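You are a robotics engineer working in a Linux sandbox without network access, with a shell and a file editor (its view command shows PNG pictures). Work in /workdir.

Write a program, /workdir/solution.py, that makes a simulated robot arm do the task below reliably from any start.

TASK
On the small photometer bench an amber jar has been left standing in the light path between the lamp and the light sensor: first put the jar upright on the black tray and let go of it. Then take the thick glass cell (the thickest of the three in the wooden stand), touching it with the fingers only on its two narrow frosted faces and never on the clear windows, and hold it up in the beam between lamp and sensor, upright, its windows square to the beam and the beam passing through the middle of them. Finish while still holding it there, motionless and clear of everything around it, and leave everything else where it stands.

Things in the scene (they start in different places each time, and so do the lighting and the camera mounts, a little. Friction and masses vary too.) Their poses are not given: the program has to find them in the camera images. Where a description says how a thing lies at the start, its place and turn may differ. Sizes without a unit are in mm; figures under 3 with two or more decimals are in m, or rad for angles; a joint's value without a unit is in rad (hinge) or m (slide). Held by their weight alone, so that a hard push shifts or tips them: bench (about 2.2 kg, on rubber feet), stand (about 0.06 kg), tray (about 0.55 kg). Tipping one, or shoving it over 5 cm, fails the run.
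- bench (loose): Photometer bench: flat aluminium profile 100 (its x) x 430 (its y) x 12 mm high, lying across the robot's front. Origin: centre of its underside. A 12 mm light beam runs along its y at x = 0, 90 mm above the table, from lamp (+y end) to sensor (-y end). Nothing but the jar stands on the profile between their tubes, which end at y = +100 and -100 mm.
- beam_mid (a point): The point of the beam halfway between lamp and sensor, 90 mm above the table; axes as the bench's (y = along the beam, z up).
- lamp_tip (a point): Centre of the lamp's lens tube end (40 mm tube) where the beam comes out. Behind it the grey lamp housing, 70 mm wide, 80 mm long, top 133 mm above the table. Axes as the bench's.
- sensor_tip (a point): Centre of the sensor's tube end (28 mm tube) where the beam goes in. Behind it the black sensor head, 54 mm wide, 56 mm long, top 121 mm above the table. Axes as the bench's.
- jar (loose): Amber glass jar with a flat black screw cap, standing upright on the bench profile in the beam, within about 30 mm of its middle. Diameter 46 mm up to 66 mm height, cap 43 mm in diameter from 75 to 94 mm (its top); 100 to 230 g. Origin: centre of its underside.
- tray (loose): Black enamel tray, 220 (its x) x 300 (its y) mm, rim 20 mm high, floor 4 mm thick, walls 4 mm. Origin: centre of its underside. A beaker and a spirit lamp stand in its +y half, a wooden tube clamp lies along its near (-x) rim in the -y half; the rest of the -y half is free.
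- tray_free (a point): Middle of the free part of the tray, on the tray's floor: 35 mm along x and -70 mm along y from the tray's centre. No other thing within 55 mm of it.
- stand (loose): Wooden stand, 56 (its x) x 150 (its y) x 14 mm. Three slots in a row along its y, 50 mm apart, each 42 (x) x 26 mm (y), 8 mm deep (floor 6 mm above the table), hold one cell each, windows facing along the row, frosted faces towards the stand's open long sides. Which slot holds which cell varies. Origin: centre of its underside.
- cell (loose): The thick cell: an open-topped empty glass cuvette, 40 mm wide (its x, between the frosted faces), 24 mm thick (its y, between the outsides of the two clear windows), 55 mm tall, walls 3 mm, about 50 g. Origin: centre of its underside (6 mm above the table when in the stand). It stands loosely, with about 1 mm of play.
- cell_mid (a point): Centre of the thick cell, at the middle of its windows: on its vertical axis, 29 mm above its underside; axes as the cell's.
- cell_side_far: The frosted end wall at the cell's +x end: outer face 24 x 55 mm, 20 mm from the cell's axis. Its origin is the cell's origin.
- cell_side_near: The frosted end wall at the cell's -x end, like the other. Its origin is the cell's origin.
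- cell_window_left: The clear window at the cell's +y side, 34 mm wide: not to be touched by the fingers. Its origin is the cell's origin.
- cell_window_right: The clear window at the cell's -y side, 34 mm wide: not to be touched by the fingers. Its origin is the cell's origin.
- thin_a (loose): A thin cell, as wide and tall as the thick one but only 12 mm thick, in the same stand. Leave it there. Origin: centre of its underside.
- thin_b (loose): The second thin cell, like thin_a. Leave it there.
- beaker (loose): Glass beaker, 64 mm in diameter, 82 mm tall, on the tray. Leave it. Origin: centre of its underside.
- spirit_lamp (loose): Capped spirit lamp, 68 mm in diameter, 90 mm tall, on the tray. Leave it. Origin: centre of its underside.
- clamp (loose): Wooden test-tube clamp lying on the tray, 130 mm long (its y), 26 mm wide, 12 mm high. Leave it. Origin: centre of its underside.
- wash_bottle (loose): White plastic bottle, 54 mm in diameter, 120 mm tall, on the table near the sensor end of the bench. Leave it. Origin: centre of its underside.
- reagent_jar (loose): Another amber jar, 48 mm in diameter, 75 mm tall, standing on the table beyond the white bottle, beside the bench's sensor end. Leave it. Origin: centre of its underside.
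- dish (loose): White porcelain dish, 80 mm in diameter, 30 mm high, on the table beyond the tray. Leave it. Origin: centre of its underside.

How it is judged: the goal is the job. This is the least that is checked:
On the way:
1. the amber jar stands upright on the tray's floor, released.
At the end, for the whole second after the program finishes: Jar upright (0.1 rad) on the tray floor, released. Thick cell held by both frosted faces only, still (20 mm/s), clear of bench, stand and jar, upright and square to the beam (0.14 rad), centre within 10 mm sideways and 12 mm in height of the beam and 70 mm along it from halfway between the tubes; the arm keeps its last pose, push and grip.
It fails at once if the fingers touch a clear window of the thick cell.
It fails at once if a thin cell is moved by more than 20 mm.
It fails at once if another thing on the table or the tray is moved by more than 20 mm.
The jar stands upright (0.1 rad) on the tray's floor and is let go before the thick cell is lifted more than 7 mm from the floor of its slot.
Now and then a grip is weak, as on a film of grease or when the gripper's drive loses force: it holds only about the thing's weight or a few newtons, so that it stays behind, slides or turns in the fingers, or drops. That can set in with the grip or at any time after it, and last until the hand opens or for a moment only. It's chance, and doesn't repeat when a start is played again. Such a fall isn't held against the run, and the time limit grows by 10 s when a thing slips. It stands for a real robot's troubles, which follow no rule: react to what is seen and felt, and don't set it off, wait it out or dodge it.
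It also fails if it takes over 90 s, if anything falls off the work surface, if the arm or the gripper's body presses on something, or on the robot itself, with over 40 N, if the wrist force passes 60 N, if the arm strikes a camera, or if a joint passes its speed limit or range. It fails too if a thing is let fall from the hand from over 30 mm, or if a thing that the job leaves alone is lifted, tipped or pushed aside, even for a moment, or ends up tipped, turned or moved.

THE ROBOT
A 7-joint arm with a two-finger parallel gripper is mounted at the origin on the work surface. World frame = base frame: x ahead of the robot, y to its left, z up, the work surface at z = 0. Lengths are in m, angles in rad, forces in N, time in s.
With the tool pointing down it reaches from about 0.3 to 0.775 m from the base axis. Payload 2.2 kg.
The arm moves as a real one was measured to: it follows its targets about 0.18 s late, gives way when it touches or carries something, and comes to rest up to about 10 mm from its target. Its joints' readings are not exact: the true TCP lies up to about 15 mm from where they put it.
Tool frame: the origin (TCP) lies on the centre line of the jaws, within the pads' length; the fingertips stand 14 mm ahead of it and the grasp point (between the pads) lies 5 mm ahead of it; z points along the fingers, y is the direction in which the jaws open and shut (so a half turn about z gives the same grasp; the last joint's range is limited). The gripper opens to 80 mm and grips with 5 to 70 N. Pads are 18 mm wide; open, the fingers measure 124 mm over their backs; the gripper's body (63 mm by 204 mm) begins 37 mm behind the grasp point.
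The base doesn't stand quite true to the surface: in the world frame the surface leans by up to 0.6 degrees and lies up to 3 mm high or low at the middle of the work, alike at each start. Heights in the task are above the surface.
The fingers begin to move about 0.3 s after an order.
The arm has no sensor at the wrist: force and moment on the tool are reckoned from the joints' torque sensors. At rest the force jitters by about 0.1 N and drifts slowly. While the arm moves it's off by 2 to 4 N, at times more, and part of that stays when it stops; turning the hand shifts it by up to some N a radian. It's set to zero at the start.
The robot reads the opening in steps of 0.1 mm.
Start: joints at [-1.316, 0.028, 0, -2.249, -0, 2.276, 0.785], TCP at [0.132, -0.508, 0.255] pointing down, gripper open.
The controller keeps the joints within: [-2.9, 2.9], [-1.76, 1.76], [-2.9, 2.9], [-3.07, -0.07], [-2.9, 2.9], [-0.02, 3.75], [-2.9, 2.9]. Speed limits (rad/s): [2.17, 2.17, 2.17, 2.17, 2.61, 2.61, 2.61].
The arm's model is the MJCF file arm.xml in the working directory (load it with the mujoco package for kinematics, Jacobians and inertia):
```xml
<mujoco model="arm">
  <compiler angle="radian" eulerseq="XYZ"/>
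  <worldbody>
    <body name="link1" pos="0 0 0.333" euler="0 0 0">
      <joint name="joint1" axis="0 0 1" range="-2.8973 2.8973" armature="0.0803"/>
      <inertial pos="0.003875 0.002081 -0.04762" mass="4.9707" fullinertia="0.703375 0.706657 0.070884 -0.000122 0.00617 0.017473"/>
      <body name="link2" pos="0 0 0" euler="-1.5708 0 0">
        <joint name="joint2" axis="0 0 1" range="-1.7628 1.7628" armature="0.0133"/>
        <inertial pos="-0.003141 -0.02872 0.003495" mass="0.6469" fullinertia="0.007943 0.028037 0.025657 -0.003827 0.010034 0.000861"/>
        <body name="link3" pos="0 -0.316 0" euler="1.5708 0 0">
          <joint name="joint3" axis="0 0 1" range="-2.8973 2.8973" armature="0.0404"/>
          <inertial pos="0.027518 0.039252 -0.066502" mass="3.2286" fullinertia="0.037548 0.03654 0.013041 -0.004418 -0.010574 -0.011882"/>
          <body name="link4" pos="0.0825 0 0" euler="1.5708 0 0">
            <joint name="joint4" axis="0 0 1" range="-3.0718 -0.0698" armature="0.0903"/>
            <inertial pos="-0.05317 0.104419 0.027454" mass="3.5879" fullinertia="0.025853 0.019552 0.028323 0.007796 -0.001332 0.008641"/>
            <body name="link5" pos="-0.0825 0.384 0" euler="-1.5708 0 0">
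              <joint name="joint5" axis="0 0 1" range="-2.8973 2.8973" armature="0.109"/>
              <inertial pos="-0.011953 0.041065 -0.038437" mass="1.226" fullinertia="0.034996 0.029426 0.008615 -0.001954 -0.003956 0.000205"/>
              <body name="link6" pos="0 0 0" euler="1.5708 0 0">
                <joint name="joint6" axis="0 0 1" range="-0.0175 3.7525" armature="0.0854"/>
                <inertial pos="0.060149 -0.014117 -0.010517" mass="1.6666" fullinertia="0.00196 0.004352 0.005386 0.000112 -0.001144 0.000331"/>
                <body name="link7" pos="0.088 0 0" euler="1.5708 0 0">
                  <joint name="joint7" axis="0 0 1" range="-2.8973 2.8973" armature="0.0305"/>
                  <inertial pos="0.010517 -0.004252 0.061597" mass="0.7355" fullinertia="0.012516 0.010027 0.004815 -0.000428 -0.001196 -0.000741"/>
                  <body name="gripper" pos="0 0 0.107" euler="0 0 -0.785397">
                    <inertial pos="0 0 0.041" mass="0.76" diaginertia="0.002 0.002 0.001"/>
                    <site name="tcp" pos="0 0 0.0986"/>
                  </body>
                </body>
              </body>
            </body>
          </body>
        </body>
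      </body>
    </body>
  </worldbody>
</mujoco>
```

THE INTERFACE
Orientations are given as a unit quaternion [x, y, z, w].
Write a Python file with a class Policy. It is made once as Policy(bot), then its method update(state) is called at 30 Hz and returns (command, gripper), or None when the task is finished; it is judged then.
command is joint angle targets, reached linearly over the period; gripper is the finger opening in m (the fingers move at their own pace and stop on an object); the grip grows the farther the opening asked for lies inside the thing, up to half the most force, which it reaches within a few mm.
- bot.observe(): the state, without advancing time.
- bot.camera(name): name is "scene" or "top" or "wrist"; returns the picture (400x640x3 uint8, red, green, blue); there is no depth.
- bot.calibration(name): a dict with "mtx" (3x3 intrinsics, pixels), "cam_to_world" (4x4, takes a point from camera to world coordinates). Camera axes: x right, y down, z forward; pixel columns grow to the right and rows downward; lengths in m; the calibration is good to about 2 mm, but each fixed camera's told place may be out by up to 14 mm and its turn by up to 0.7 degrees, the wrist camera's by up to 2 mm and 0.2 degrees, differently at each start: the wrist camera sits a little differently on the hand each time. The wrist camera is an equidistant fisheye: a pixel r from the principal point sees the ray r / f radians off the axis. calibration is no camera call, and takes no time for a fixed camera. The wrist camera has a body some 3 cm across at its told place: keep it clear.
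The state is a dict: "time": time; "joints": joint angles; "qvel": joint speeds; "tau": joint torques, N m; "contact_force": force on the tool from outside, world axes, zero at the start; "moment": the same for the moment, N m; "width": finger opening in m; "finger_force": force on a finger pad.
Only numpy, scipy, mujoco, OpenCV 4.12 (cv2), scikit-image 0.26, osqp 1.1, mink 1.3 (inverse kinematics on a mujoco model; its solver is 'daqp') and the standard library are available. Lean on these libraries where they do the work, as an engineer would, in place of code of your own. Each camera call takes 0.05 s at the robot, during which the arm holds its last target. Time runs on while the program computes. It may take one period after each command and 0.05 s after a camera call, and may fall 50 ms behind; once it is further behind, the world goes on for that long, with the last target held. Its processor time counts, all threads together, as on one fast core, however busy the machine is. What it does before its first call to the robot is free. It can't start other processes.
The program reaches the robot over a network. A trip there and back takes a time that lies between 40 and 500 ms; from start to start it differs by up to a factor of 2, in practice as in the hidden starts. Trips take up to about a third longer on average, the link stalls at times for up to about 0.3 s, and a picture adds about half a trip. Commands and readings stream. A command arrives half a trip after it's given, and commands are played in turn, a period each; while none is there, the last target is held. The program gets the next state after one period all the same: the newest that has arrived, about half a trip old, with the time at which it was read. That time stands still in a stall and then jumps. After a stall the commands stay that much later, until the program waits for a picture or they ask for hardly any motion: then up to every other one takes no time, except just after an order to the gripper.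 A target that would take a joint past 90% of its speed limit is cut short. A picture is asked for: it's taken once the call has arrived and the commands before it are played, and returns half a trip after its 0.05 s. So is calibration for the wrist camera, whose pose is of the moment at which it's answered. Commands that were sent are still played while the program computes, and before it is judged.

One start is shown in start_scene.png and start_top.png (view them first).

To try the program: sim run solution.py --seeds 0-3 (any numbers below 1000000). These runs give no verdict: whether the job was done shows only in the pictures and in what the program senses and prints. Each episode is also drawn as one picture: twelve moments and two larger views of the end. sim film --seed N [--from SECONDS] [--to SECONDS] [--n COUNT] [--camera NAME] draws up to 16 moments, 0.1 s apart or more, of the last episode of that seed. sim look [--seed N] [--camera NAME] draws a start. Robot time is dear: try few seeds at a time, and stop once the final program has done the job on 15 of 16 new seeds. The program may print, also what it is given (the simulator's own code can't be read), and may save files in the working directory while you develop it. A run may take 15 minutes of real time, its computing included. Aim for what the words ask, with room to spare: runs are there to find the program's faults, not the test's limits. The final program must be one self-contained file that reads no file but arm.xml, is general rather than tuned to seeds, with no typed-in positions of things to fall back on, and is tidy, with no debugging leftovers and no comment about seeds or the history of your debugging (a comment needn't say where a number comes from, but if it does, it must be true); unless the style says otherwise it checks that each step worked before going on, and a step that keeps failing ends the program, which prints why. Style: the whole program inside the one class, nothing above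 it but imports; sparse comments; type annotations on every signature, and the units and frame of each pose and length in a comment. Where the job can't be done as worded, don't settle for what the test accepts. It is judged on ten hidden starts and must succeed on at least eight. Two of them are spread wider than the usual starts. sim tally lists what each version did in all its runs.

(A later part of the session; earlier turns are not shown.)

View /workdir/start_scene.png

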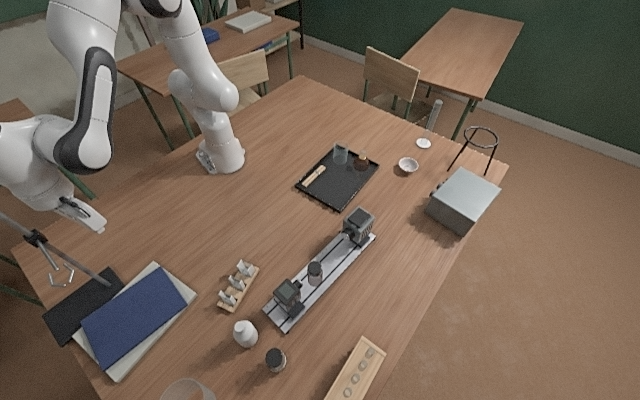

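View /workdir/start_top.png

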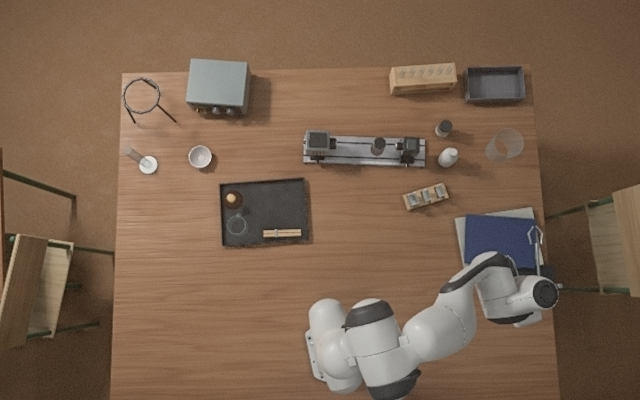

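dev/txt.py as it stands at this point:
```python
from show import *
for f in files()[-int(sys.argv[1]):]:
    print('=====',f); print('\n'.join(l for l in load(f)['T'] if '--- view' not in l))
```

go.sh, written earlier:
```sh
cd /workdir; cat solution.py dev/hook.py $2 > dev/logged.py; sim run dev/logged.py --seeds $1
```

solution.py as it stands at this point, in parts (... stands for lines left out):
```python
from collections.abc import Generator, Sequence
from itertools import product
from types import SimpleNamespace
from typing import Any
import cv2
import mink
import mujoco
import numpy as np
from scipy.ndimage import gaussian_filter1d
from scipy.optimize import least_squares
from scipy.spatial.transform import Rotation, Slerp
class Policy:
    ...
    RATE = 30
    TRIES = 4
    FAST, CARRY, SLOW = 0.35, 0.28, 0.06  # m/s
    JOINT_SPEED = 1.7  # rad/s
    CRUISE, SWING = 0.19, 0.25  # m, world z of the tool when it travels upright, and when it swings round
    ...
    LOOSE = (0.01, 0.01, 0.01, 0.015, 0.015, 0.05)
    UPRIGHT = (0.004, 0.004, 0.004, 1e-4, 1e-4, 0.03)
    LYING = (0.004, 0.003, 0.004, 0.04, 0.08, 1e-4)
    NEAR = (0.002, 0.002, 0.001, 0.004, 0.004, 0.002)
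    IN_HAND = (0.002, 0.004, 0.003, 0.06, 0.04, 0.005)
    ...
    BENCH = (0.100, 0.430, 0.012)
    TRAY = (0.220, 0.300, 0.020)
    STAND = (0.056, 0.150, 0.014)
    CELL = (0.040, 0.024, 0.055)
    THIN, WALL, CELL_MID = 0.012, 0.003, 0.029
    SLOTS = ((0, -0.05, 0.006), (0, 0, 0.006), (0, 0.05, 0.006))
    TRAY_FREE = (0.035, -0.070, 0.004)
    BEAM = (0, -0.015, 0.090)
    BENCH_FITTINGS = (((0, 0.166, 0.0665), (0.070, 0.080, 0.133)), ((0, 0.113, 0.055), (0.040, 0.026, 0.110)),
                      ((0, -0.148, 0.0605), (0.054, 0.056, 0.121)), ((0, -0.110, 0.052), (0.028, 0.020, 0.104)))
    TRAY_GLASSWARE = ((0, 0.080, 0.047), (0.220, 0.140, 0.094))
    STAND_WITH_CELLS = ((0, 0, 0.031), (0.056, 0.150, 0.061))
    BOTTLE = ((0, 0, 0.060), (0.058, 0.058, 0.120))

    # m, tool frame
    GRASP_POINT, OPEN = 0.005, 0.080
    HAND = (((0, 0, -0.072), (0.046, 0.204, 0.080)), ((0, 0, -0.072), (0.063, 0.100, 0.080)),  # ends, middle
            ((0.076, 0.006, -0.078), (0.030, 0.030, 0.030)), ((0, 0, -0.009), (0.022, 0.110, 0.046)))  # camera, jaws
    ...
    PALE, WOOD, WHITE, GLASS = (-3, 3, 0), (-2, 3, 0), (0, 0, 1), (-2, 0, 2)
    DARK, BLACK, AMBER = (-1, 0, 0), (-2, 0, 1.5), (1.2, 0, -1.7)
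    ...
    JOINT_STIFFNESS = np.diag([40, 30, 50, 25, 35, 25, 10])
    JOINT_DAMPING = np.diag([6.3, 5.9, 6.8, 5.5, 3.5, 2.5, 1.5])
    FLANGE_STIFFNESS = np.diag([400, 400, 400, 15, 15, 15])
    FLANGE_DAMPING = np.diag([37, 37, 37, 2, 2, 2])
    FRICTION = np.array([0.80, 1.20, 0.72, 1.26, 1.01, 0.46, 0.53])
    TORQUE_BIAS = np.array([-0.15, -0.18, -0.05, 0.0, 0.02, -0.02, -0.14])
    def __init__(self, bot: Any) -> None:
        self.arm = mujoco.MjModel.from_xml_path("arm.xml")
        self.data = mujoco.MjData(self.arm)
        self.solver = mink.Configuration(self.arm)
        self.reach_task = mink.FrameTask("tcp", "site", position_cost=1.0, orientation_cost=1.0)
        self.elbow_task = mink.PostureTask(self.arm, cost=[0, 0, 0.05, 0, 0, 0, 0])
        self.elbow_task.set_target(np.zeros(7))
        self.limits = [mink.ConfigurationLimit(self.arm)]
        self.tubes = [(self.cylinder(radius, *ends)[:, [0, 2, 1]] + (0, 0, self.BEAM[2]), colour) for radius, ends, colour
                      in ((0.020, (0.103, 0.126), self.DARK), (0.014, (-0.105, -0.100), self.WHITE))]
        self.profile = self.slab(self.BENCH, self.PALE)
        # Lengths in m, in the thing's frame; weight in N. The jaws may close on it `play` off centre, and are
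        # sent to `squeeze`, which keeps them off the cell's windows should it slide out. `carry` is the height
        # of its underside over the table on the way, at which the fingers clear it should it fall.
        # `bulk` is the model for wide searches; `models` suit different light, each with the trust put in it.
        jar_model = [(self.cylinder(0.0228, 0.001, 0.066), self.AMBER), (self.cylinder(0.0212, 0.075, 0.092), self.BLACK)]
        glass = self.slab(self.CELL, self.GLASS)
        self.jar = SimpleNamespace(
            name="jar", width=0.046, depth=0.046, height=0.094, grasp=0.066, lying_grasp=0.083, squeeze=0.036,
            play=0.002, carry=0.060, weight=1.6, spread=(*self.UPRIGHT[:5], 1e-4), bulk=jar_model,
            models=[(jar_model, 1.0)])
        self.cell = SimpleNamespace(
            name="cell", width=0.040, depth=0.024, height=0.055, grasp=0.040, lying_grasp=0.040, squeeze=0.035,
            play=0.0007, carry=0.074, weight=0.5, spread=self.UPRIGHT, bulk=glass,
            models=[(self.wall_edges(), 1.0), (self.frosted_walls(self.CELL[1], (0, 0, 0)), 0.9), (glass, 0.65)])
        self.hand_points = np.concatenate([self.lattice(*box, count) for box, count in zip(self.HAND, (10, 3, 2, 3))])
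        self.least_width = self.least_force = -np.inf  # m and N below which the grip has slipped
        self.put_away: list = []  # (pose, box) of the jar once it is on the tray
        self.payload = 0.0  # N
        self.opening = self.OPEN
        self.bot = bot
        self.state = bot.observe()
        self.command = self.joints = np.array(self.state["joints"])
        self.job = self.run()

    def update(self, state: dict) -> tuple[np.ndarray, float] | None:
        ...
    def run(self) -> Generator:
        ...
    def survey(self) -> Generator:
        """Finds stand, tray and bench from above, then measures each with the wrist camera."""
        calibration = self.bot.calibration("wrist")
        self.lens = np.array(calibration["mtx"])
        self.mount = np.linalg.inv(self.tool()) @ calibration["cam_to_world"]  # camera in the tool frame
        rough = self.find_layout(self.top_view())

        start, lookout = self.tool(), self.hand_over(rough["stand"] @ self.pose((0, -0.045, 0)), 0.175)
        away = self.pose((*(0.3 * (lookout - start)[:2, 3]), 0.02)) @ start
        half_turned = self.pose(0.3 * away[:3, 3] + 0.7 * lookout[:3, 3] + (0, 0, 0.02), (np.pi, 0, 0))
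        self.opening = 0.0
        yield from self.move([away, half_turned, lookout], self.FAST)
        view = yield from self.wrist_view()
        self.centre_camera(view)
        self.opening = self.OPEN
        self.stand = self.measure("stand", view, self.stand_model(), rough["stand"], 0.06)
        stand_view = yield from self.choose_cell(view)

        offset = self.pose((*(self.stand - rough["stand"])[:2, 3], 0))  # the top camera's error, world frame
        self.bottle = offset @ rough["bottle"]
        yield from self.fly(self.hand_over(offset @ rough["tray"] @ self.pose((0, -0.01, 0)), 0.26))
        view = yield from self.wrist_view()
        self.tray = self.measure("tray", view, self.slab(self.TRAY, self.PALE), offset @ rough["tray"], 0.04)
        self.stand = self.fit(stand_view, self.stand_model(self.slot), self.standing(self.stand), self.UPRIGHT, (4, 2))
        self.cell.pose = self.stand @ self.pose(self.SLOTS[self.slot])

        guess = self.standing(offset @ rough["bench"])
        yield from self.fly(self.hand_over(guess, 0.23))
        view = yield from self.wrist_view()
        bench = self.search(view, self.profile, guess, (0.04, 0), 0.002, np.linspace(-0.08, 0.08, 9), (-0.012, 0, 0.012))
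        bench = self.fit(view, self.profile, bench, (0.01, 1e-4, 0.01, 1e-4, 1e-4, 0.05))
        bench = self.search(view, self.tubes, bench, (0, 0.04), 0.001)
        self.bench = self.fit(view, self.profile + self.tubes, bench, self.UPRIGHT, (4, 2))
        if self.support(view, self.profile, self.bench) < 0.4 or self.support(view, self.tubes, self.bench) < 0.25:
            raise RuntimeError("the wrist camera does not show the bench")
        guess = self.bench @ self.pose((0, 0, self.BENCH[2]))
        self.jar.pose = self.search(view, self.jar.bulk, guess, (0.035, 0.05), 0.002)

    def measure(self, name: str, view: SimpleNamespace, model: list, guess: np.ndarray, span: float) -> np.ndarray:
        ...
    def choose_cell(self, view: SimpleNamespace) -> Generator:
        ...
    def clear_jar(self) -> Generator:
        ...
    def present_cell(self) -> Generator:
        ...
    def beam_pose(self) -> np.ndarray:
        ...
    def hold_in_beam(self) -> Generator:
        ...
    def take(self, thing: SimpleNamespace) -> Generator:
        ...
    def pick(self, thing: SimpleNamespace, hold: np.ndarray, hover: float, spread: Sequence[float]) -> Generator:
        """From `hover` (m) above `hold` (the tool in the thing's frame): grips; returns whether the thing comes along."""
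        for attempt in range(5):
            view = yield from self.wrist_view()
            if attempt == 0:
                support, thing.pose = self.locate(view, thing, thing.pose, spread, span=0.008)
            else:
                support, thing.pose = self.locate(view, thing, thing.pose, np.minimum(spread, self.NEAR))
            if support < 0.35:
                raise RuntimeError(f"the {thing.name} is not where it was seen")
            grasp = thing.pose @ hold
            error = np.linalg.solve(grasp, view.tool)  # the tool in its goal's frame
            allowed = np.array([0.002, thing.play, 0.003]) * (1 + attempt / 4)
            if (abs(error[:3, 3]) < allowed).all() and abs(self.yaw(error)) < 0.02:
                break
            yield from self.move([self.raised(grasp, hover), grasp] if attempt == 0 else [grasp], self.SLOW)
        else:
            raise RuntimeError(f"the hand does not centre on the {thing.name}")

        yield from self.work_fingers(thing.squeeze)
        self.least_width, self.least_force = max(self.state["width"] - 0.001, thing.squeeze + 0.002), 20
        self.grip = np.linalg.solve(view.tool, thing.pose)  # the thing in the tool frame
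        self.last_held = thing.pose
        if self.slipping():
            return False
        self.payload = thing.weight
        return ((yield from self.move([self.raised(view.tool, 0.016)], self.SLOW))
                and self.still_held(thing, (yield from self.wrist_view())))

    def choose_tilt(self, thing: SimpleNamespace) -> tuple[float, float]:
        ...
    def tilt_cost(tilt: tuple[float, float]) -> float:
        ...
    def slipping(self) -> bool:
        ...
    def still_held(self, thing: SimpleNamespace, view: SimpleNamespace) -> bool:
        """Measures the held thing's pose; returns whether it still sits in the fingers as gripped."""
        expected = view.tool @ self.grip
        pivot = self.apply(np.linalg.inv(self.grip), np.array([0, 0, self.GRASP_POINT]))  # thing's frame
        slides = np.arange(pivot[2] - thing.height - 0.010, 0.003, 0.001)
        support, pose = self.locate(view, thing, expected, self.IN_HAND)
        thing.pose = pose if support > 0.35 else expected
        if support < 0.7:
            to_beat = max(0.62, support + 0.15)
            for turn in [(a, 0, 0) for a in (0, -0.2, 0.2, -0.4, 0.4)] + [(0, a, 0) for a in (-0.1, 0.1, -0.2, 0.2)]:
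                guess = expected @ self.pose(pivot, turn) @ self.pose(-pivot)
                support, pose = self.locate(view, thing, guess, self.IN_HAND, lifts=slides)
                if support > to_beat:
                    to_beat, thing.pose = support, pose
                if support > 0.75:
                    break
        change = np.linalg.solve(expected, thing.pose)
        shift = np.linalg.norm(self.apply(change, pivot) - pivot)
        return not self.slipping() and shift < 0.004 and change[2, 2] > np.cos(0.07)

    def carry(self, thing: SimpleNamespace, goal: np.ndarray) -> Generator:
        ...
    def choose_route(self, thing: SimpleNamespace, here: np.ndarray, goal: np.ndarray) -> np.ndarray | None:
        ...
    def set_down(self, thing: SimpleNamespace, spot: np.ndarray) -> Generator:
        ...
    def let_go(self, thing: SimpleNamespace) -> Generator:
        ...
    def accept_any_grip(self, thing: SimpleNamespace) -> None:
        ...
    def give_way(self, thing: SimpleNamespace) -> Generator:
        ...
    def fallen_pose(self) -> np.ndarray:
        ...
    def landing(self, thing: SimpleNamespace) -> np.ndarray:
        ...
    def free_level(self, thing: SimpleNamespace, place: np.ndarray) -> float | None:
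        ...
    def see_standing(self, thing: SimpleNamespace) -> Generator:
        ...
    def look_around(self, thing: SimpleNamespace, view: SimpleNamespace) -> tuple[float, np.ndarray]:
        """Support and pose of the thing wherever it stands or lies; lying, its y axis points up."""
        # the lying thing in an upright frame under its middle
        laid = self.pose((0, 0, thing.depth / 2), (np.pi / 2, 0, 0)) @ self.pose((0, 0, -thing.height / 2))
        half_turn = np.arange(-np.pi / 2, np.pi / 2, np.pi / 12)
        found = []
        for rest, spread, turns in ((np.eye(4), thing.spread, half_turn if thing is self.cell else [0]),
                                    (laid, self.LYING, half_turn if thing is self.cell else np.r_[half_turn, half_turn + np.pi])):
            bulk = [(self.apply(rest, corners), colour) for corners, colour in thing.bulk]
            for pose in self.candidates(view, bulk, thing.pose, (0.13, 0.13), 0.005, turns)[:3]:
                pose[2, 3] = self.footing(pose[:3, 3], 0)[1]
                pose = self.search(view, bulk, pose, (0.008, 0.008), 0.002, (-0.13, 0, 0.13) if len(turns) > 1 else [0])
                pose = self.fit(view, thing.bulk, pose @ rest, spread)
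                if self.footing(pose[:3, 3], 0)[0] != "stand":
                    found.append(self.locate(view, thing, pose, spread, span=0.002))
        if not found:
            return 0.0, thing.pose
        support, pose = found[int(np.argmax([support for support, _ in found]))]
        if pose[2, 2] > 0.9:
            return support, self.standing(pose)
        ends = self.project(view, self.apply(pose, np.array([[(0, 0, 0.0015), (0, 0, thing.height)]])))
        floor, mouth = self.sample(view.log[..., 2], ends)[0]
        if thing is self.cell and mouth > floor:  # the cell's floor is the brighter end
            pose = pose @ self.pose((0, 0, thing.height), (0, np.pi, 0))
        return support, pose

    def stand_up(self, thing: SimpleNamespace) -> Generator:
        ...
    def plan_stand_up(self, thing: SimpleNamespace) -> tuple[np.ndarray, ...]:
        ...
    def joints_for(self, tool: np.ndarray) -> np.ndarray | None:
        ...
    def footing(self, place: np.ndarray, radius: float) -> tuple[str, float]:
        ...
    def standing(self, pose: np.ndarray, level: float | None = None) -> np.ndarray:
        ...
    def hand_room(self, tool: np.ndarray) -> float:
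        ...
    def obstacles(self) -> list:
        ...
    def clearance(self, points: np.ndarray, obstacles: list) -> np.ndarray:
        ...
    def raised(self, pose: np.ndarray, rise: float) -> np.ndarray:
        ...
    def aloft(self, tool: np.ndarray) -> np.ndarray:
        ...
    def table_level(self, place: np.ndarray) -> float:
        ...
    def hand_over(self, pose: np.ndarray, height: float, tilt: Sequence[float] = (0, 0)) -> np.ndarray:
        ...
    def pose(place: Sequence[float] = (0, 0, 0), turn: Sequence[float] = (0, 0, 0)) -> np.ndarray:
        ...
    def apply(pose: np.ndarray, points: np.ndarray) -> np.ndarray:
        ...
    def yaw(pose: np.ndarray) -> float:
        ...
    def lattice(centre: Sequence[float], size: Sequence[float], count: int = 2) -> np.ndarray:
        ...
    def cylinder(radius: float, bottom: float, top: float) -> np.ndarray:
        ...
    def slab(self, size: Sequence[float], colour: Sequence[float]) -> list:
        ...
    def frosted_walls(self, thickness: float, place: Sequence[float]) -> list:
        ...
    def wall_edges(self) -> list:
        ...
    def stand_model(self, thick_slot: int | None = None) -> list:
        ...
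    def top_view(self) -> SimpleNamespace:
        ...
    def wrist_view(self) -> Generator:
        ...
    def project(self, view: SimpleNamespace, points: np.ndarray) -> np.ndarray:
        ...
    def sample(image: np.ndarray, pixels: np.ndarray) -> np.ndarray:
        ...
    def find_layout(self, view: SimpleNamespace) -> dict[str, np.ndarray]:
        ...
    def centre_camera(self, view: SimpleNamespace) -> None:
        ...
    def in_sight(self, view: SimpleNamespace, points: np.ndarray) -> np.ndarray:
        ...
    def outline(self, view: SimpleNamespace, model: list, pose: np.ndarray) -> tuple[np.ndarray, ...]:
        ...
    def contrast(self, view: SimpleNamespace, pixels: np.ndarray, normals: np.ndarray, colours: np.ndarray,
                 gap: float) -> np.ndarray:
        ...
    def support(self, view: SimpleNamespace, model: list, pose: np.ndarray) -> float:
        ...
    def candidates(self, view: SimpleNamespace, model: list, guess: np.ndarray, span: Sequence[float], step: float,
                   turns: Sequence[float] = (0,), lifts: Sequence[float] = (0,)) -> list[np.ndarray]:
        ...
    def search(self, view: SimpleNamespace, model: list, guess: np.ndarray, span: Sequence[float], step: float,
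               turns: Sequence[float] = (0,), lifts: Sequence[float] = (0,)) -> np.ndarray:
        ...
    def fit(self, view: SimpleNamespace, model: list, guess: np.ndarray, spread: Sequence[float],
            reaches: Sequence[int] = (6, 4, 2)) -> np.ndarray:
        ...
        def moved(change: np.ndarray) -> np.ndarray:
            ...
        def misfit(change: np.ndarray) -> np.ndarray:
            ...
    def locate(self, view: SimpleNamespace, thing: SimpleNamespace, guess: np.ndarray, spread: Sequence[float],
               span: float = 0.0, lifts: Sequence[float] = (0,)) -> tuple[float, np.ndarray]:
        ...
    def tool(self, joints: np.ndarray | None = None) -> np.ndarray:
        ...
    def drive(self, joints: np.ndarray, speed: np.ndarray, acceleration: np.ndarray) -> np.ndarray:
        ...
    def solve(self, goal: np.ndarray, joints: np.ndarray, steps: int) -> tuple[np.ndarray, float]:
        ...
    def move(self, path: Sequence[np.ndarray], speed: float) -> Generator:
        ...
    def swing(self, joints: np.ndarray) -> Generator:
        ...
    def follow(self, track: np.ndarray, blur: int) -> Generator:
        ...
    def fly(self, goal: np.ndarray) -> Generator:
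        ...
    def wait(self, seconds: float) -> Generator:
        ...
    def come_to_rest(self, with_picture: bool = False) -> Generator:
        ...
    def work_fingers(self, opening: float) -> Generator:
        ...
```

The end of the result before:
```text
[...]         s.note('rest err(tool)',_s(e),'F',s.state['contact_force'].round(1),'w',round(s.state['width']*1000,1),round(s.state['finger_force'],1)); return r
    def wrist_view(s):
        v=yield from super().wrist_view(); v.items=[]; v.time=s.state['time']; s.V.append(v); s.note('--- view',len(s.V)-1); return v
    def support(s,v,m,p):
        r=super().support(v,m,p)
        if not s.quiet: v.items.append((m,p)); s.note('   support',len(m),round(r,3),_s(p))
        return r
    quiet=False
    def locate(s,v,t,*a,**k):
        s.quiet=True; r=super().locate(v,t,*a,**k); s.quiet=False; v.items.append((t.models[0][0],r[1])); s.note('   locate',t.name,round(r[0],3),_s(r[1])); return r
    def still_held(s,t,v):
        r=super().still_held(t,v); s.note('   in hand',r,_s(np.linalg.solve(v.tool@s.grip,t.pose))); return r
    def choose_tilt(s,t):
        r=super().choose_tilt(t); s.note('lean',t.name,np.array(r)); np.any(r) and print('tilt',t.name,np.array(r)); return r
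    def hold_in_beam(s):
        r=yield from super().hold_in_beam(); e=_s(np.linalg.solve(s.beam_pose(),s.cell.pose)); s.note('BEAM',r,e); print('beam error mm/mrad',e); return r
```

```bash
cd /workdir && cp solution.py dev/v2.py && cat > dev/e8.py <<'EOF'
s=open('solution.py').read()
def rep(a,b):
    global s
    assert s.count(a)==1,(s.count(a),a)
    s=s.replace(a,b)
rep('''    BEAM = (0, -0.015, 0.090)
    BENCH_FITTINGS = (((0, 0.166, 0.0665), (0.070, 0.080, 0.133)), ((0, 0.113, 0.055), (0.040, 0.026, 0.110)),
                      ((0, -0.148, 0.0605), (0.054, 0.056, 0.121)), ((0, -0.110, 0.052), (0.028, 0.020, 0.104)))
''','''    BEAM = (0, -0.015, 0.090)  # where the cell is held, a little towards the sensor
    BENCH_FITTINGS = (((0, 0.166, 0.0665), (0.070, 0.080, 0.133)),  # lamp housing
                      ((0, 0.113, 0.055), (0.040, 0.026, 0.110)),  # lamp tube
                      ((0, -0.148, 0.0605), (0.054, 0.056, 0.121)),  # sensor head
                      ((0, -0.110, 0.052), (0.028, 0.020, 0.104)))  # sensor tube
''')
rep('''        self.tubes = [(self.cylinder(radius, *ends)[:, [0, 2, 1]] + (0, 0, self.BEAM[2]), colour) for radius, ends, colour
                      in ((0.020, (0.103, 0.126), self.DARK), (0.014, (-0.105, -0.100), self.WHITE))]
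''','''        # The lamp's tube and the ring on the sensor's: radius and ends along y in m, bench frame.
        tubes = ((0.020, (0.103, 0.126), self.DARK), (0.014, (-0.105, -0.100), self.WHITE))
        self.tubes = [(self.cylinder(radius, *ends)[:, [0, 2, 1]] + (0, 0, self.BEAM[2]), colour)
                      for radius, ends, colour in tubes]
''')
rep('''        jar_model = [(self.cylinder(0.0228, 0.001, 0.066), self.AMBER), (self.cylinder(0.0212, 0.075, 0.092), self.BLACK)]
''','''        jar_model = [(self.cylinder(0.0228, 0.001, 0.066), self.AMBER),
                     (self.cylinder(0.0212, 0.075, 0.092), self.BLACK)]
''')
rep('''            models=[(jar_model, 1.0)])''','''            models=[(jar_model, 1.0)], pose=None)''')
rep('''(glass, 0.65)])
''','''(glass, 0.65)],
            pose=None)
''')
rep('''        self.least_width = self.least_force = -np.inf''','''        self.stand = self.tray = self.bench = self.bottle = None  # poses, found by the survey
        self.slot = None  # index of the thick cell's slot
        self.lens = self.mount = None  # the wrist camera's intrinsics (pixels) and its pose in the tool frame
        self.grip = self.last_held = None  # the held thing's pose in the tool frame, and in the world frame
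        self.edge_grip = False
        self.least_width = self.least_force = -np.inf''')
rep('''@ calibration["cam_to_world"]  # camera in the tool frame''','''@ calibration["cam_to_world"]''')
rep('''thing.pose)  # the thing in the tool frame
''','''thing.pose)
''')
rep('''        for rest, spread, turns in ((np.eye(4), thing.spread, half_turn if thing is self.cell else [0]),
                                    (laid, self.LYING, half_turn if thing is self.cell else np.r_[half_turn, half_turn + np.pi])):
''','''        turns_up, turns_laid = (half_turn, half_turn) if thing is self.cell else ([0], np.r_[half_turn, half_turn + np.pi])
        for rest, spread, turns in ((np.eye(4), thing.spread, turns_up), (laid, self.LYING, turns_laid)):
''')
open('solution.py','w').write(s)
EOF
python dev/e8.py && python -c "import solution" && awk 'length>125{print FILENAME":"NR": "length}' solution.py; sh dev/go.sh 17,109 2>&1 | tail -30
```

```text
seed 17: ran (54.66 s, 0.92 s of it while the program computed)
  peaks (forces smoothed over 0.04 s; joint_speed as a share of its limit): {'wrist_N': 8.46, 'joint_speed': 0.64}
  printed:
    tilt cell [-0.45 -0.12]
    The grip on the cell is not good at 33.2 s.
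    beam error mm/mrad [-0.3  0.9  1.4  0.9  0.1 -1.1]
    Done at 53.2 s: the jar is on the tray and the thick cell is in the beam.
    saved 515_309
seed 109: ran (39.73 s, 0.87 s of it while the program computed)
  peaks (forces smoothed over 0.04 s; joint_speed as a share of its limit): {'wrist_N': 8.03, 'joint_speed': 0.47}
  printed:
    tilt cell [-0.15 -0.06]
    beam error mm/mrad [-0.3  0.3  1.3 -2.3  0.  -1.9]
    Done at 38.2 s: the jar is on the tray and the thick cell is in the beam.
    saved 530_179
seed 17 drawn, picture: /workdir/pics/film_33_17.png
seed 109 drawn, picture: /workdir/pics/film_33_109.png
2 run
```

View /workdir/pics/film_33_17.png

View /workdir/pics/film_33_109.png

```bash
cd /workdir && python dev/txt.py 2 | cut -c1-190
```

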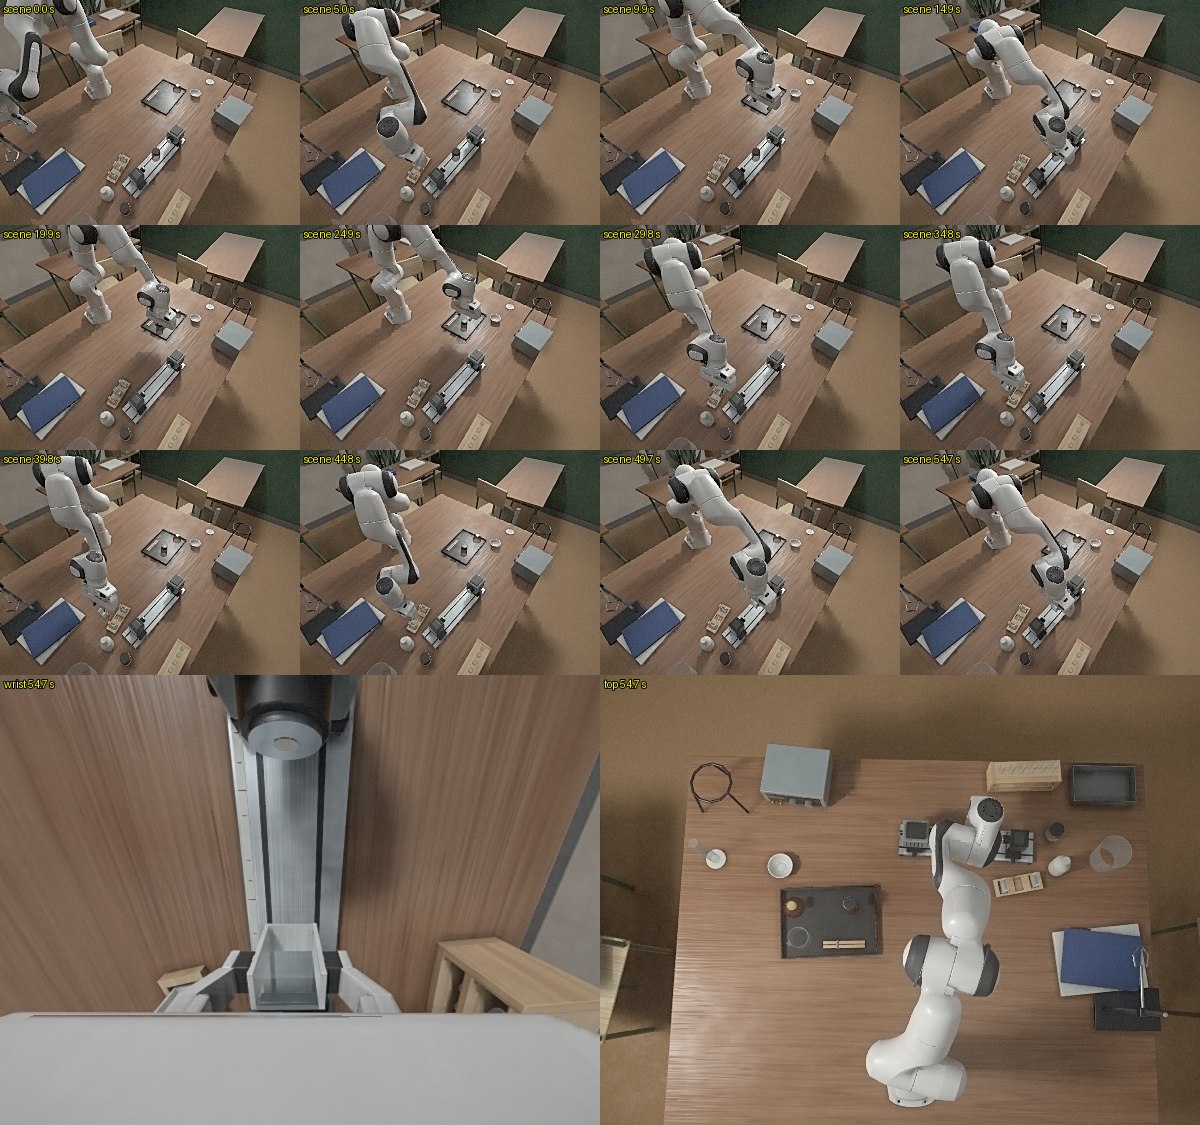

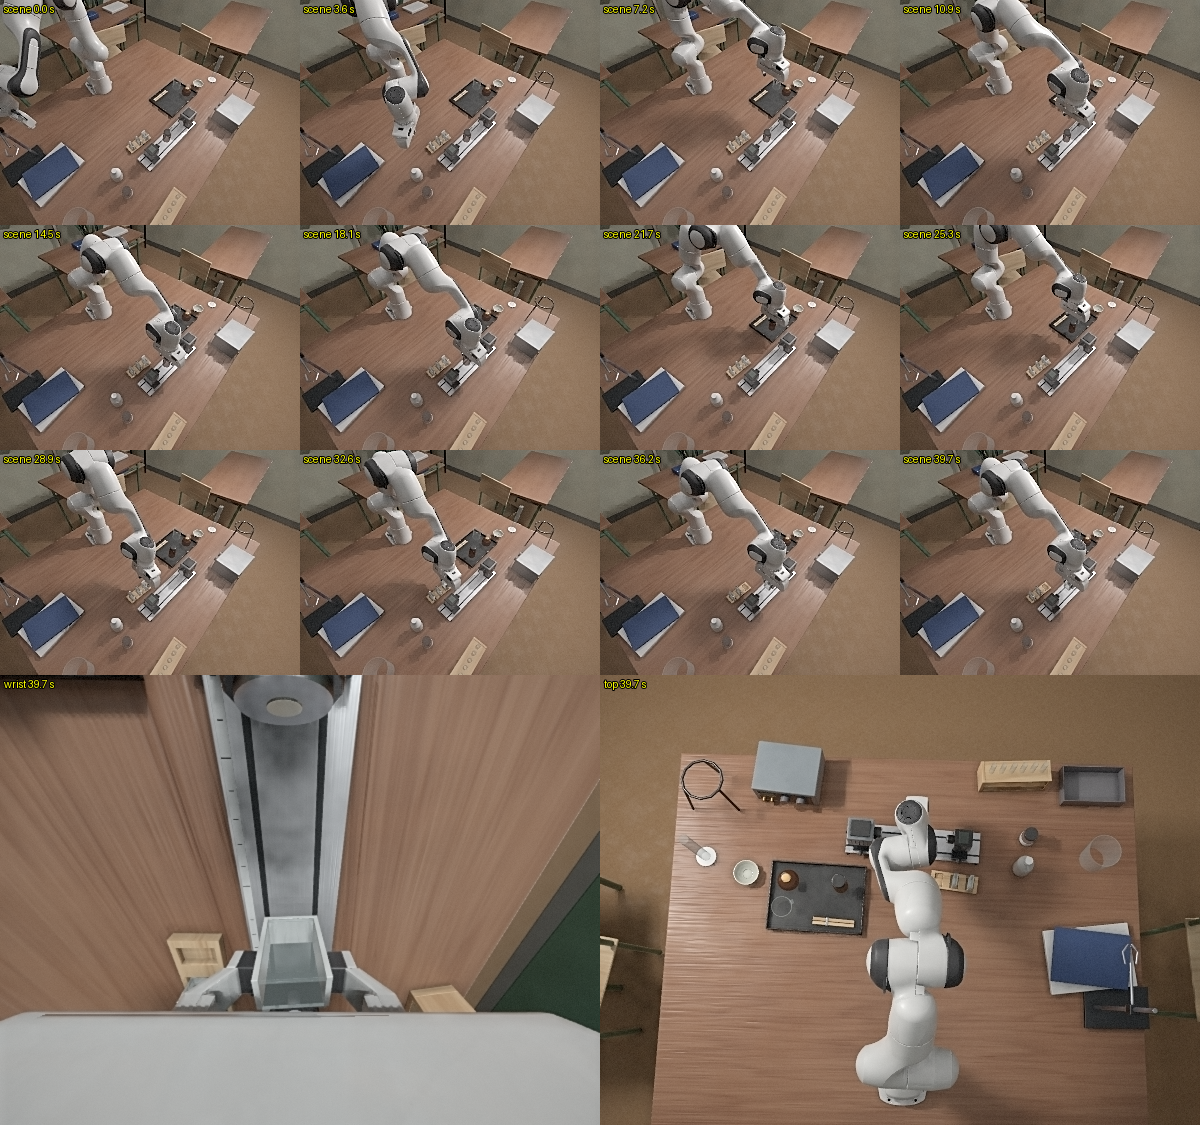

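```text
===== data/run_530_179_20300.pk
  0.0 {'bench': array([650. , -45. , -26.1]), 'tray': array([465., 255.,   0.]), 'stand': array([ 530. , -180. , -127.7]), 'bottle': array([ 575., -390.,    0.])}
  4.8 rest err(tool) [ 0.6 -0.1 -0.4 -0.3 -0.1 -0.5] F [ 0.1 -2.2  1.2] w 0.4 0.0
  4.8    support 7 0.736 [ 537.9 -158.7    8.6  -18.    -8.8 -121.7]
  8.1 rest err(tool) [-0.5  0.9  0.1 -0.2  0.1  1. ] F [ 0.6 -3.5  0.6] w 80.0 0.0
  8.1    support 1 0.986 [486.7 278.9   1.1 -16.8 -17.  -37.1]
 10.7 rest err(tool) [-0.  -0.2 -0.4 -0.5  0.1  0.1] F [ 3.1 -0.1 -1.7] w 80.0 0.0
 10.7    support 1 0.764 [667.2 -25.1  11.2 -16.4 -17.3 -55.1]
 10.7    support 2 0.661 [667.2 -25.1  11.2 -16.4 -17.3 -55.1]
 10.7 lean jar [0. 0.]
 12.8 rest err(tool) [ 0.1 -0.3 -0.7 -0.3 -0.1  0. ] F [ 2.8 -2.9  3.3] w 72.0 0.0
 12.8    locate jar 0.91 [653.5 -35.2  18.1 -16.4 -17.3 -55.1]
 15.0 rest err(tool) [ 0.3 -0.3 -0.9 -0.3  0.1 -1. ] F [ 1.8 -5.   4.1] w 72.0 0.0
 15.0    locate jar 0.933 [653.1 -33.4  18.8 -16.4 -17.3 -55.1]
 17.4 rest err(tool) [-0.4 -0.8 -0.3  0.9 -0.4  0.5] F [ 3.  -2.9 -2. ] w 45.0 35.0
 17.4    locate jar 0.823 [652.1 -33.4  36.7 -31.4 -20.3 -55.6]
 17.4    in hand True [  0.    0.1   1.6 -14.5  -3.9   0. ]
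 20.6 rest err(tool) [-0.5  0.1  0.7  0.3 -0.7  0.4] F [ 1.2 -2.2 -1.4] w 45.0 35.0
 20.6    locate jar 0.835 [519.1 207.5  63.8 -34.6 -20.9 -37.3]
 20.6    in hand True [  0.1   0.3   1.6 -17.2  -4.2   0.1]
 22.6 rest err(tool) [-0.5  2.  -6.5 -5.2  1.5  0.7] F [ 1.3 -4.2  2.1] w 45.0 35.0
 25.4 rest err(tool) [-0.8  0.4 -0.4 -0.7 -0.4  0.7] F [ 3.4 -0.4  0.8] w 72.0 0.0
 25.4    locate jar 0.688 [522.3 205.9   7.6 -16.7 -17.  -37.8]
 25.4 lean cell [-0.15 -0.06]
 28.3 rest err(tool) [ 0.3 -0.2 -0.2 -0.2  0.5  1.1] F [ 3.3 -1.3  2.8] w 67.8 0.0
 28.3    locate cell 0.888 [ 547.  -104.9   12.9  -15.4  -18.2 -112.3]
 30.2 rest err(tool) [ 0.3 -0.4 -0.5 -0.3  0.4  1.1] F [ 3.8 -2.7  2.2] w 67.8 0.0
 30.2    locate cell 0.82 [ 546.7 -104.2   12.5  -15.4  -18.2 -112.3]
 32.6 rest err(tool) [ 0.2 -0.5 -0.8  0.   0.2  1.2] F [ 2.1 -2.3 -0.8] w 40.3 34.2
 32.6    locate cell 0.875 [ 546.  -103.5   29.2  -17.3  -19.2 -113.5]
 32.6    in hand True [ 0.1 -0.1 -0.1 -2.2 -0.8 -0. ]
 36.3 rest err(tool) [ 0.2 -0.4 -0.9 -0.1  0.7  1.2] F [ 2.7 -1.9  2.2] w 40.3 34.2
 36.3    locate cell 0.861 [665.  -38.7  72.8 -16.1 -19.2 -56.2]
 36.3    in hand True [ 0.1 -0.  -0.4 -0.4 -1.6  0. ]
 36.3    support 1 0.818 [666.7 -25.1   7.3 -16.5 -17.2 -51.4]
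 37.5 rest err(tool) [ 0.2 -0.2 -1.1 -0.2  0.6  1.4] F [ 2.4 -3.5  2.6] w 40.3 34.2
 37.5    locate cell 0.861 [664.7 -38.6  69.6 -11.2 -17.7 -52.7]
 37.5    in hand True [ 0.1  0.  -0.4  4.2 -1.6 -0. ]
 37.5    support 1 0.874 [666.7 -25.1   7.2 -16.5 -17.2 -50.8]
 38.2 rest err(tool) [-0. -0.  0.  0. -0.  0.] F [ 2.5 -3.8  2.4] w 40.3 34.2
 38.2    locate cell 0.865 [664.7 -38.7  69.6 -18.8 -17.2 -52.7]
 38.2    in hand True [ 0.1 -0.1 -0.4 -3.3 -1.1  0. ]
 38.2    support 1 0.877 [666.7 -25.1   7.1 -16.5 -17.2 -50.8]
 38.2 BEAM True [-0.3  0.3  1.3 -2.3  0.  -1.9]
===== data/run_515_309_20324.pk
  0.0 {'bench': array([ 645. , -145. ,  -26.1]), 'tray': array([385., 285.,  50.]), 'stand': array([ 515. , -310. ,  229.8]), 'bottle': array([ 565., -430.,    0.])}
  4.7 rest err(tool) [ 1.3  0.  -0.9  0.6  0.7 -1.5] F [ 0.6 -5.4  3.5] w 0.4 0.0
  4.7    support 7 0.784 [ 535.  -335.    11.9  -21.3   10.1  212.2]
  8.2 rest err(tool) [-0.5  1.2  0.4  0.3 -0.1  1.3] F [-0.2 -3.9  2.6] w 80.0 0.0
  8.2    support 1 0.956 [415.7 267.1   0.6 -11.7 -10.8  66.6]
 11.2 rest err(tool) [ 0.5 -0.5 -0.4 -0.1 -0.2 -0.2] F [ 0.  -2.3  0.5] w 80.0 0.0
 11.2    support 1 0.773 [ 669.9 -168.    14.3  -10.5  -12.   -44.5]
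 11.2    support 2 0.819 [ 669.9 -168.    14.3  -10.5  -12.   -44.5]
 11.2 lean jar [0. 0.]
 13.1 rest err(tool) [ 0.5 -0.5 -0.8  0.1  0.1  0.1] F [-0.3 -4.2  2.1] w 72.0 0.0
 13.1    locate jar 0.936 [ 659.8 -163.    18.6  -10.5  -12.   -44.5]
 15.3 rest err(tool) [ 0.8 -0.4 -1.1 -0.1  0.7 -0.7] F [ 1.3 -0.6  1. ] w 72.0 0.0
 15.3    locate jar 0.918 [ 659.7 -161.1   19.8  -10.5  -12.   -44.5]
 17.5 rest err(tool) [-0.1 -0.7 -1.6 -0.1 -0.2  0.2] F [-0.4 -2.4 -2.4] w 45.0 35.0
 17.5    locate jar 0.813 [ 658.4 -160.8   38.8  -20.1  -11.2  -44.7]
 17.5    in hand True [-0.4  0.1  1.4 -9.4  0.9 -0. ]
 20.8 rest err(tool) [-0.6  0.8 -0.2 -0.9 -0.1  0.8] F [ 1.7 -3.4 -0.5] w 45.0 35.0
 20.8    locate jar 0.775 [455.6 199.3  63.7 -28.5  -3.3  65.7]
 20.8    in hand True [ -0.5   0.2   1.6 -16.6   8.4  -0. ]
 22.8 rest err(tool) [-0.7  2.6 -7.1 -7.7  1.9  0.9] F [-1.3 -3.6  5.5] w 45.0 35.0
 25.4 rest err(tool) [-0.9  0.5 -0.1 -0.6 -0.5  0.7] F [ 1.3 -1.5  1. ] w 72.0 0.0
 25.4    locate jar 0.733 [458.9 198.    6.9 -11.7 -10.8  65.8]
 25.4 lean cell [-0.45 -0.12]
 28.9 rest err(tool) [ 1.7 -0.4 -0.7  1.4  2.3  3.1] F [ 0.9 -1.2  2.6] w 69.6 0.0
 28.9    locate cell 0.838 [ 537.8 -329.7   14.5  -13.3   -8.8  220.6]
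 30.9 rest err(tool) [ 1.8 -0.4 -1.   1.3  2.3  2.9] F [ 1.8 -3.2  4.4] w 69.6 0.0
 30.9    locate cell 0.711 [ 537.5 -329.2   14.1  -13.3   -8.8  220.6]
 33.2 rest err(tool) [ 1.8 -0.7 -1.2  2.1  2.1  2.8] F [ 2.4 -4.3  0.3] w 41.4 33.0
 33.2    locate cell 0.824 [ 536.2 -327.4   30.1  -23.    -9.1  216.9]
 33.2    in hand True [ -0.1  -0.4  -0.2 -12.3  -0.9  -0.6]
 33.5 rest err(tool) [ 0.  0. -0. -0. -0. -0.] F [ 2.3 -4.6  0.5] w 41.4 33.0
 33.5    locate cell 0.838 [ 536.2 -327.5   30.1  -24.4   -8.3  216.9]
 33.5    in hand True [ -0.1  -0.5  -0.2 -13.7  -0.1  -0.5]
 36.8 rest err(tool) [ 1.5  0.1 -1.9  0.4  1.4  3. ] F [ 0.3 -2.3  3. ] w 41.4 33.0
 37.8 rest err(tool) [-1.3  1.4 -5.8 -3.4 -4.1  2.3] F [-0.  -2.8  6.1] w 41.4 33.2
 41.0 rest err(tool) [ 1.2 -0.4 -0.7  0.8  1.1 -0.1] F [-0.9 -2.1  1.4] w 66.0 0.0
 41.0    locate cell 0.88 [ 456.7 -369.3   10.3  -13.2   -8.9  214.8]
 41.0 lean cell [0. 0.]
 42.5 rest err(tool) [ 1.5 -0.  -0.6  0.8  1.3 -0.1] F [ 1.6 -2.5  3.5] w 66.0 0.0
 42.5    locate cell 0.905 [ 457.3 -368.6   10.1  -13.2   -8.9  215.8]
 44.4 rest err(tool) [ 1.3 -0.3 -0.9  0.6  1.4 -0.2] F [ 2.3 -4.4  3.4] w 66.0 0.0
 44.4    locate cell 0.921 [ 457.7 -367.8    9.9  -13.2   -8.9  215.8]
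 46.5 rest err(tool) [ 1.  -0.9 -1.1  1.1  1.2 -0. ] F [ 2.8 -2.8  0.2] w 39.8 34.9
 46.5    locate cell 0.933 [ 455.4 -367.3   26.6  -12.9    1.2  215.7]
 46.5    in hand True [-1.  -0.4 -0.4 -0.9  9.1 -0. ]
 51.4 rest err(tool) [ 0.8 -0.6 -1.  -0.1  0.9  0.2] F [ 0.7 -3.   1.1] w 39.8 34.9
 51.4    locate cell 0.774 [ 666.8 -182.    76.5  -16.5   -2.5  -44.5]
 51.4    in hand True [-1.1 -0.6  0.1 -7.   9.6  0.3]
 51.4    support 1 0.947 [ 669.8 -168.     9.8  -10.5  -12.   -41.2]
 52.6 rest err(tool) [ 0.9 -0.3 -1.3 -0.1  0.1 -0.1] F [ 0.7 -3.1  0.5] w 39.8 34.9
 52.6    locate cell 0.785 [ 668.2 -181.3   72.1   -7.5  -11.7  -41. ]
 52.6    in hand True [-1.1 -0.5 -0.  -4.1  9.9  0.3]
 52.6    support 1 0.948 [ 669.8 -168.     9.5  -10.5  -12.   -40.7]
 53.2 rest err(tool) [ 0. -0.  0.  0. -0. -0.] F [ 1.3 -3.3  0.5] w 39.8 34.9
 53.2    locate cell 0.789 [ 668.2 -181.4   72.1   -9.6  -11.9  -41.1]
 53.2    in hand True [-1.1 -0.6 -0.  -6.2  9.7  0.2]
 53.2    support 1 0.946 [ 669.8 -168.     9.6  -10.5  -11.9  -40. ]
 53.2 BEAM True [-0.3  0.9  1.4  0.9  0.1 -1.1]
```

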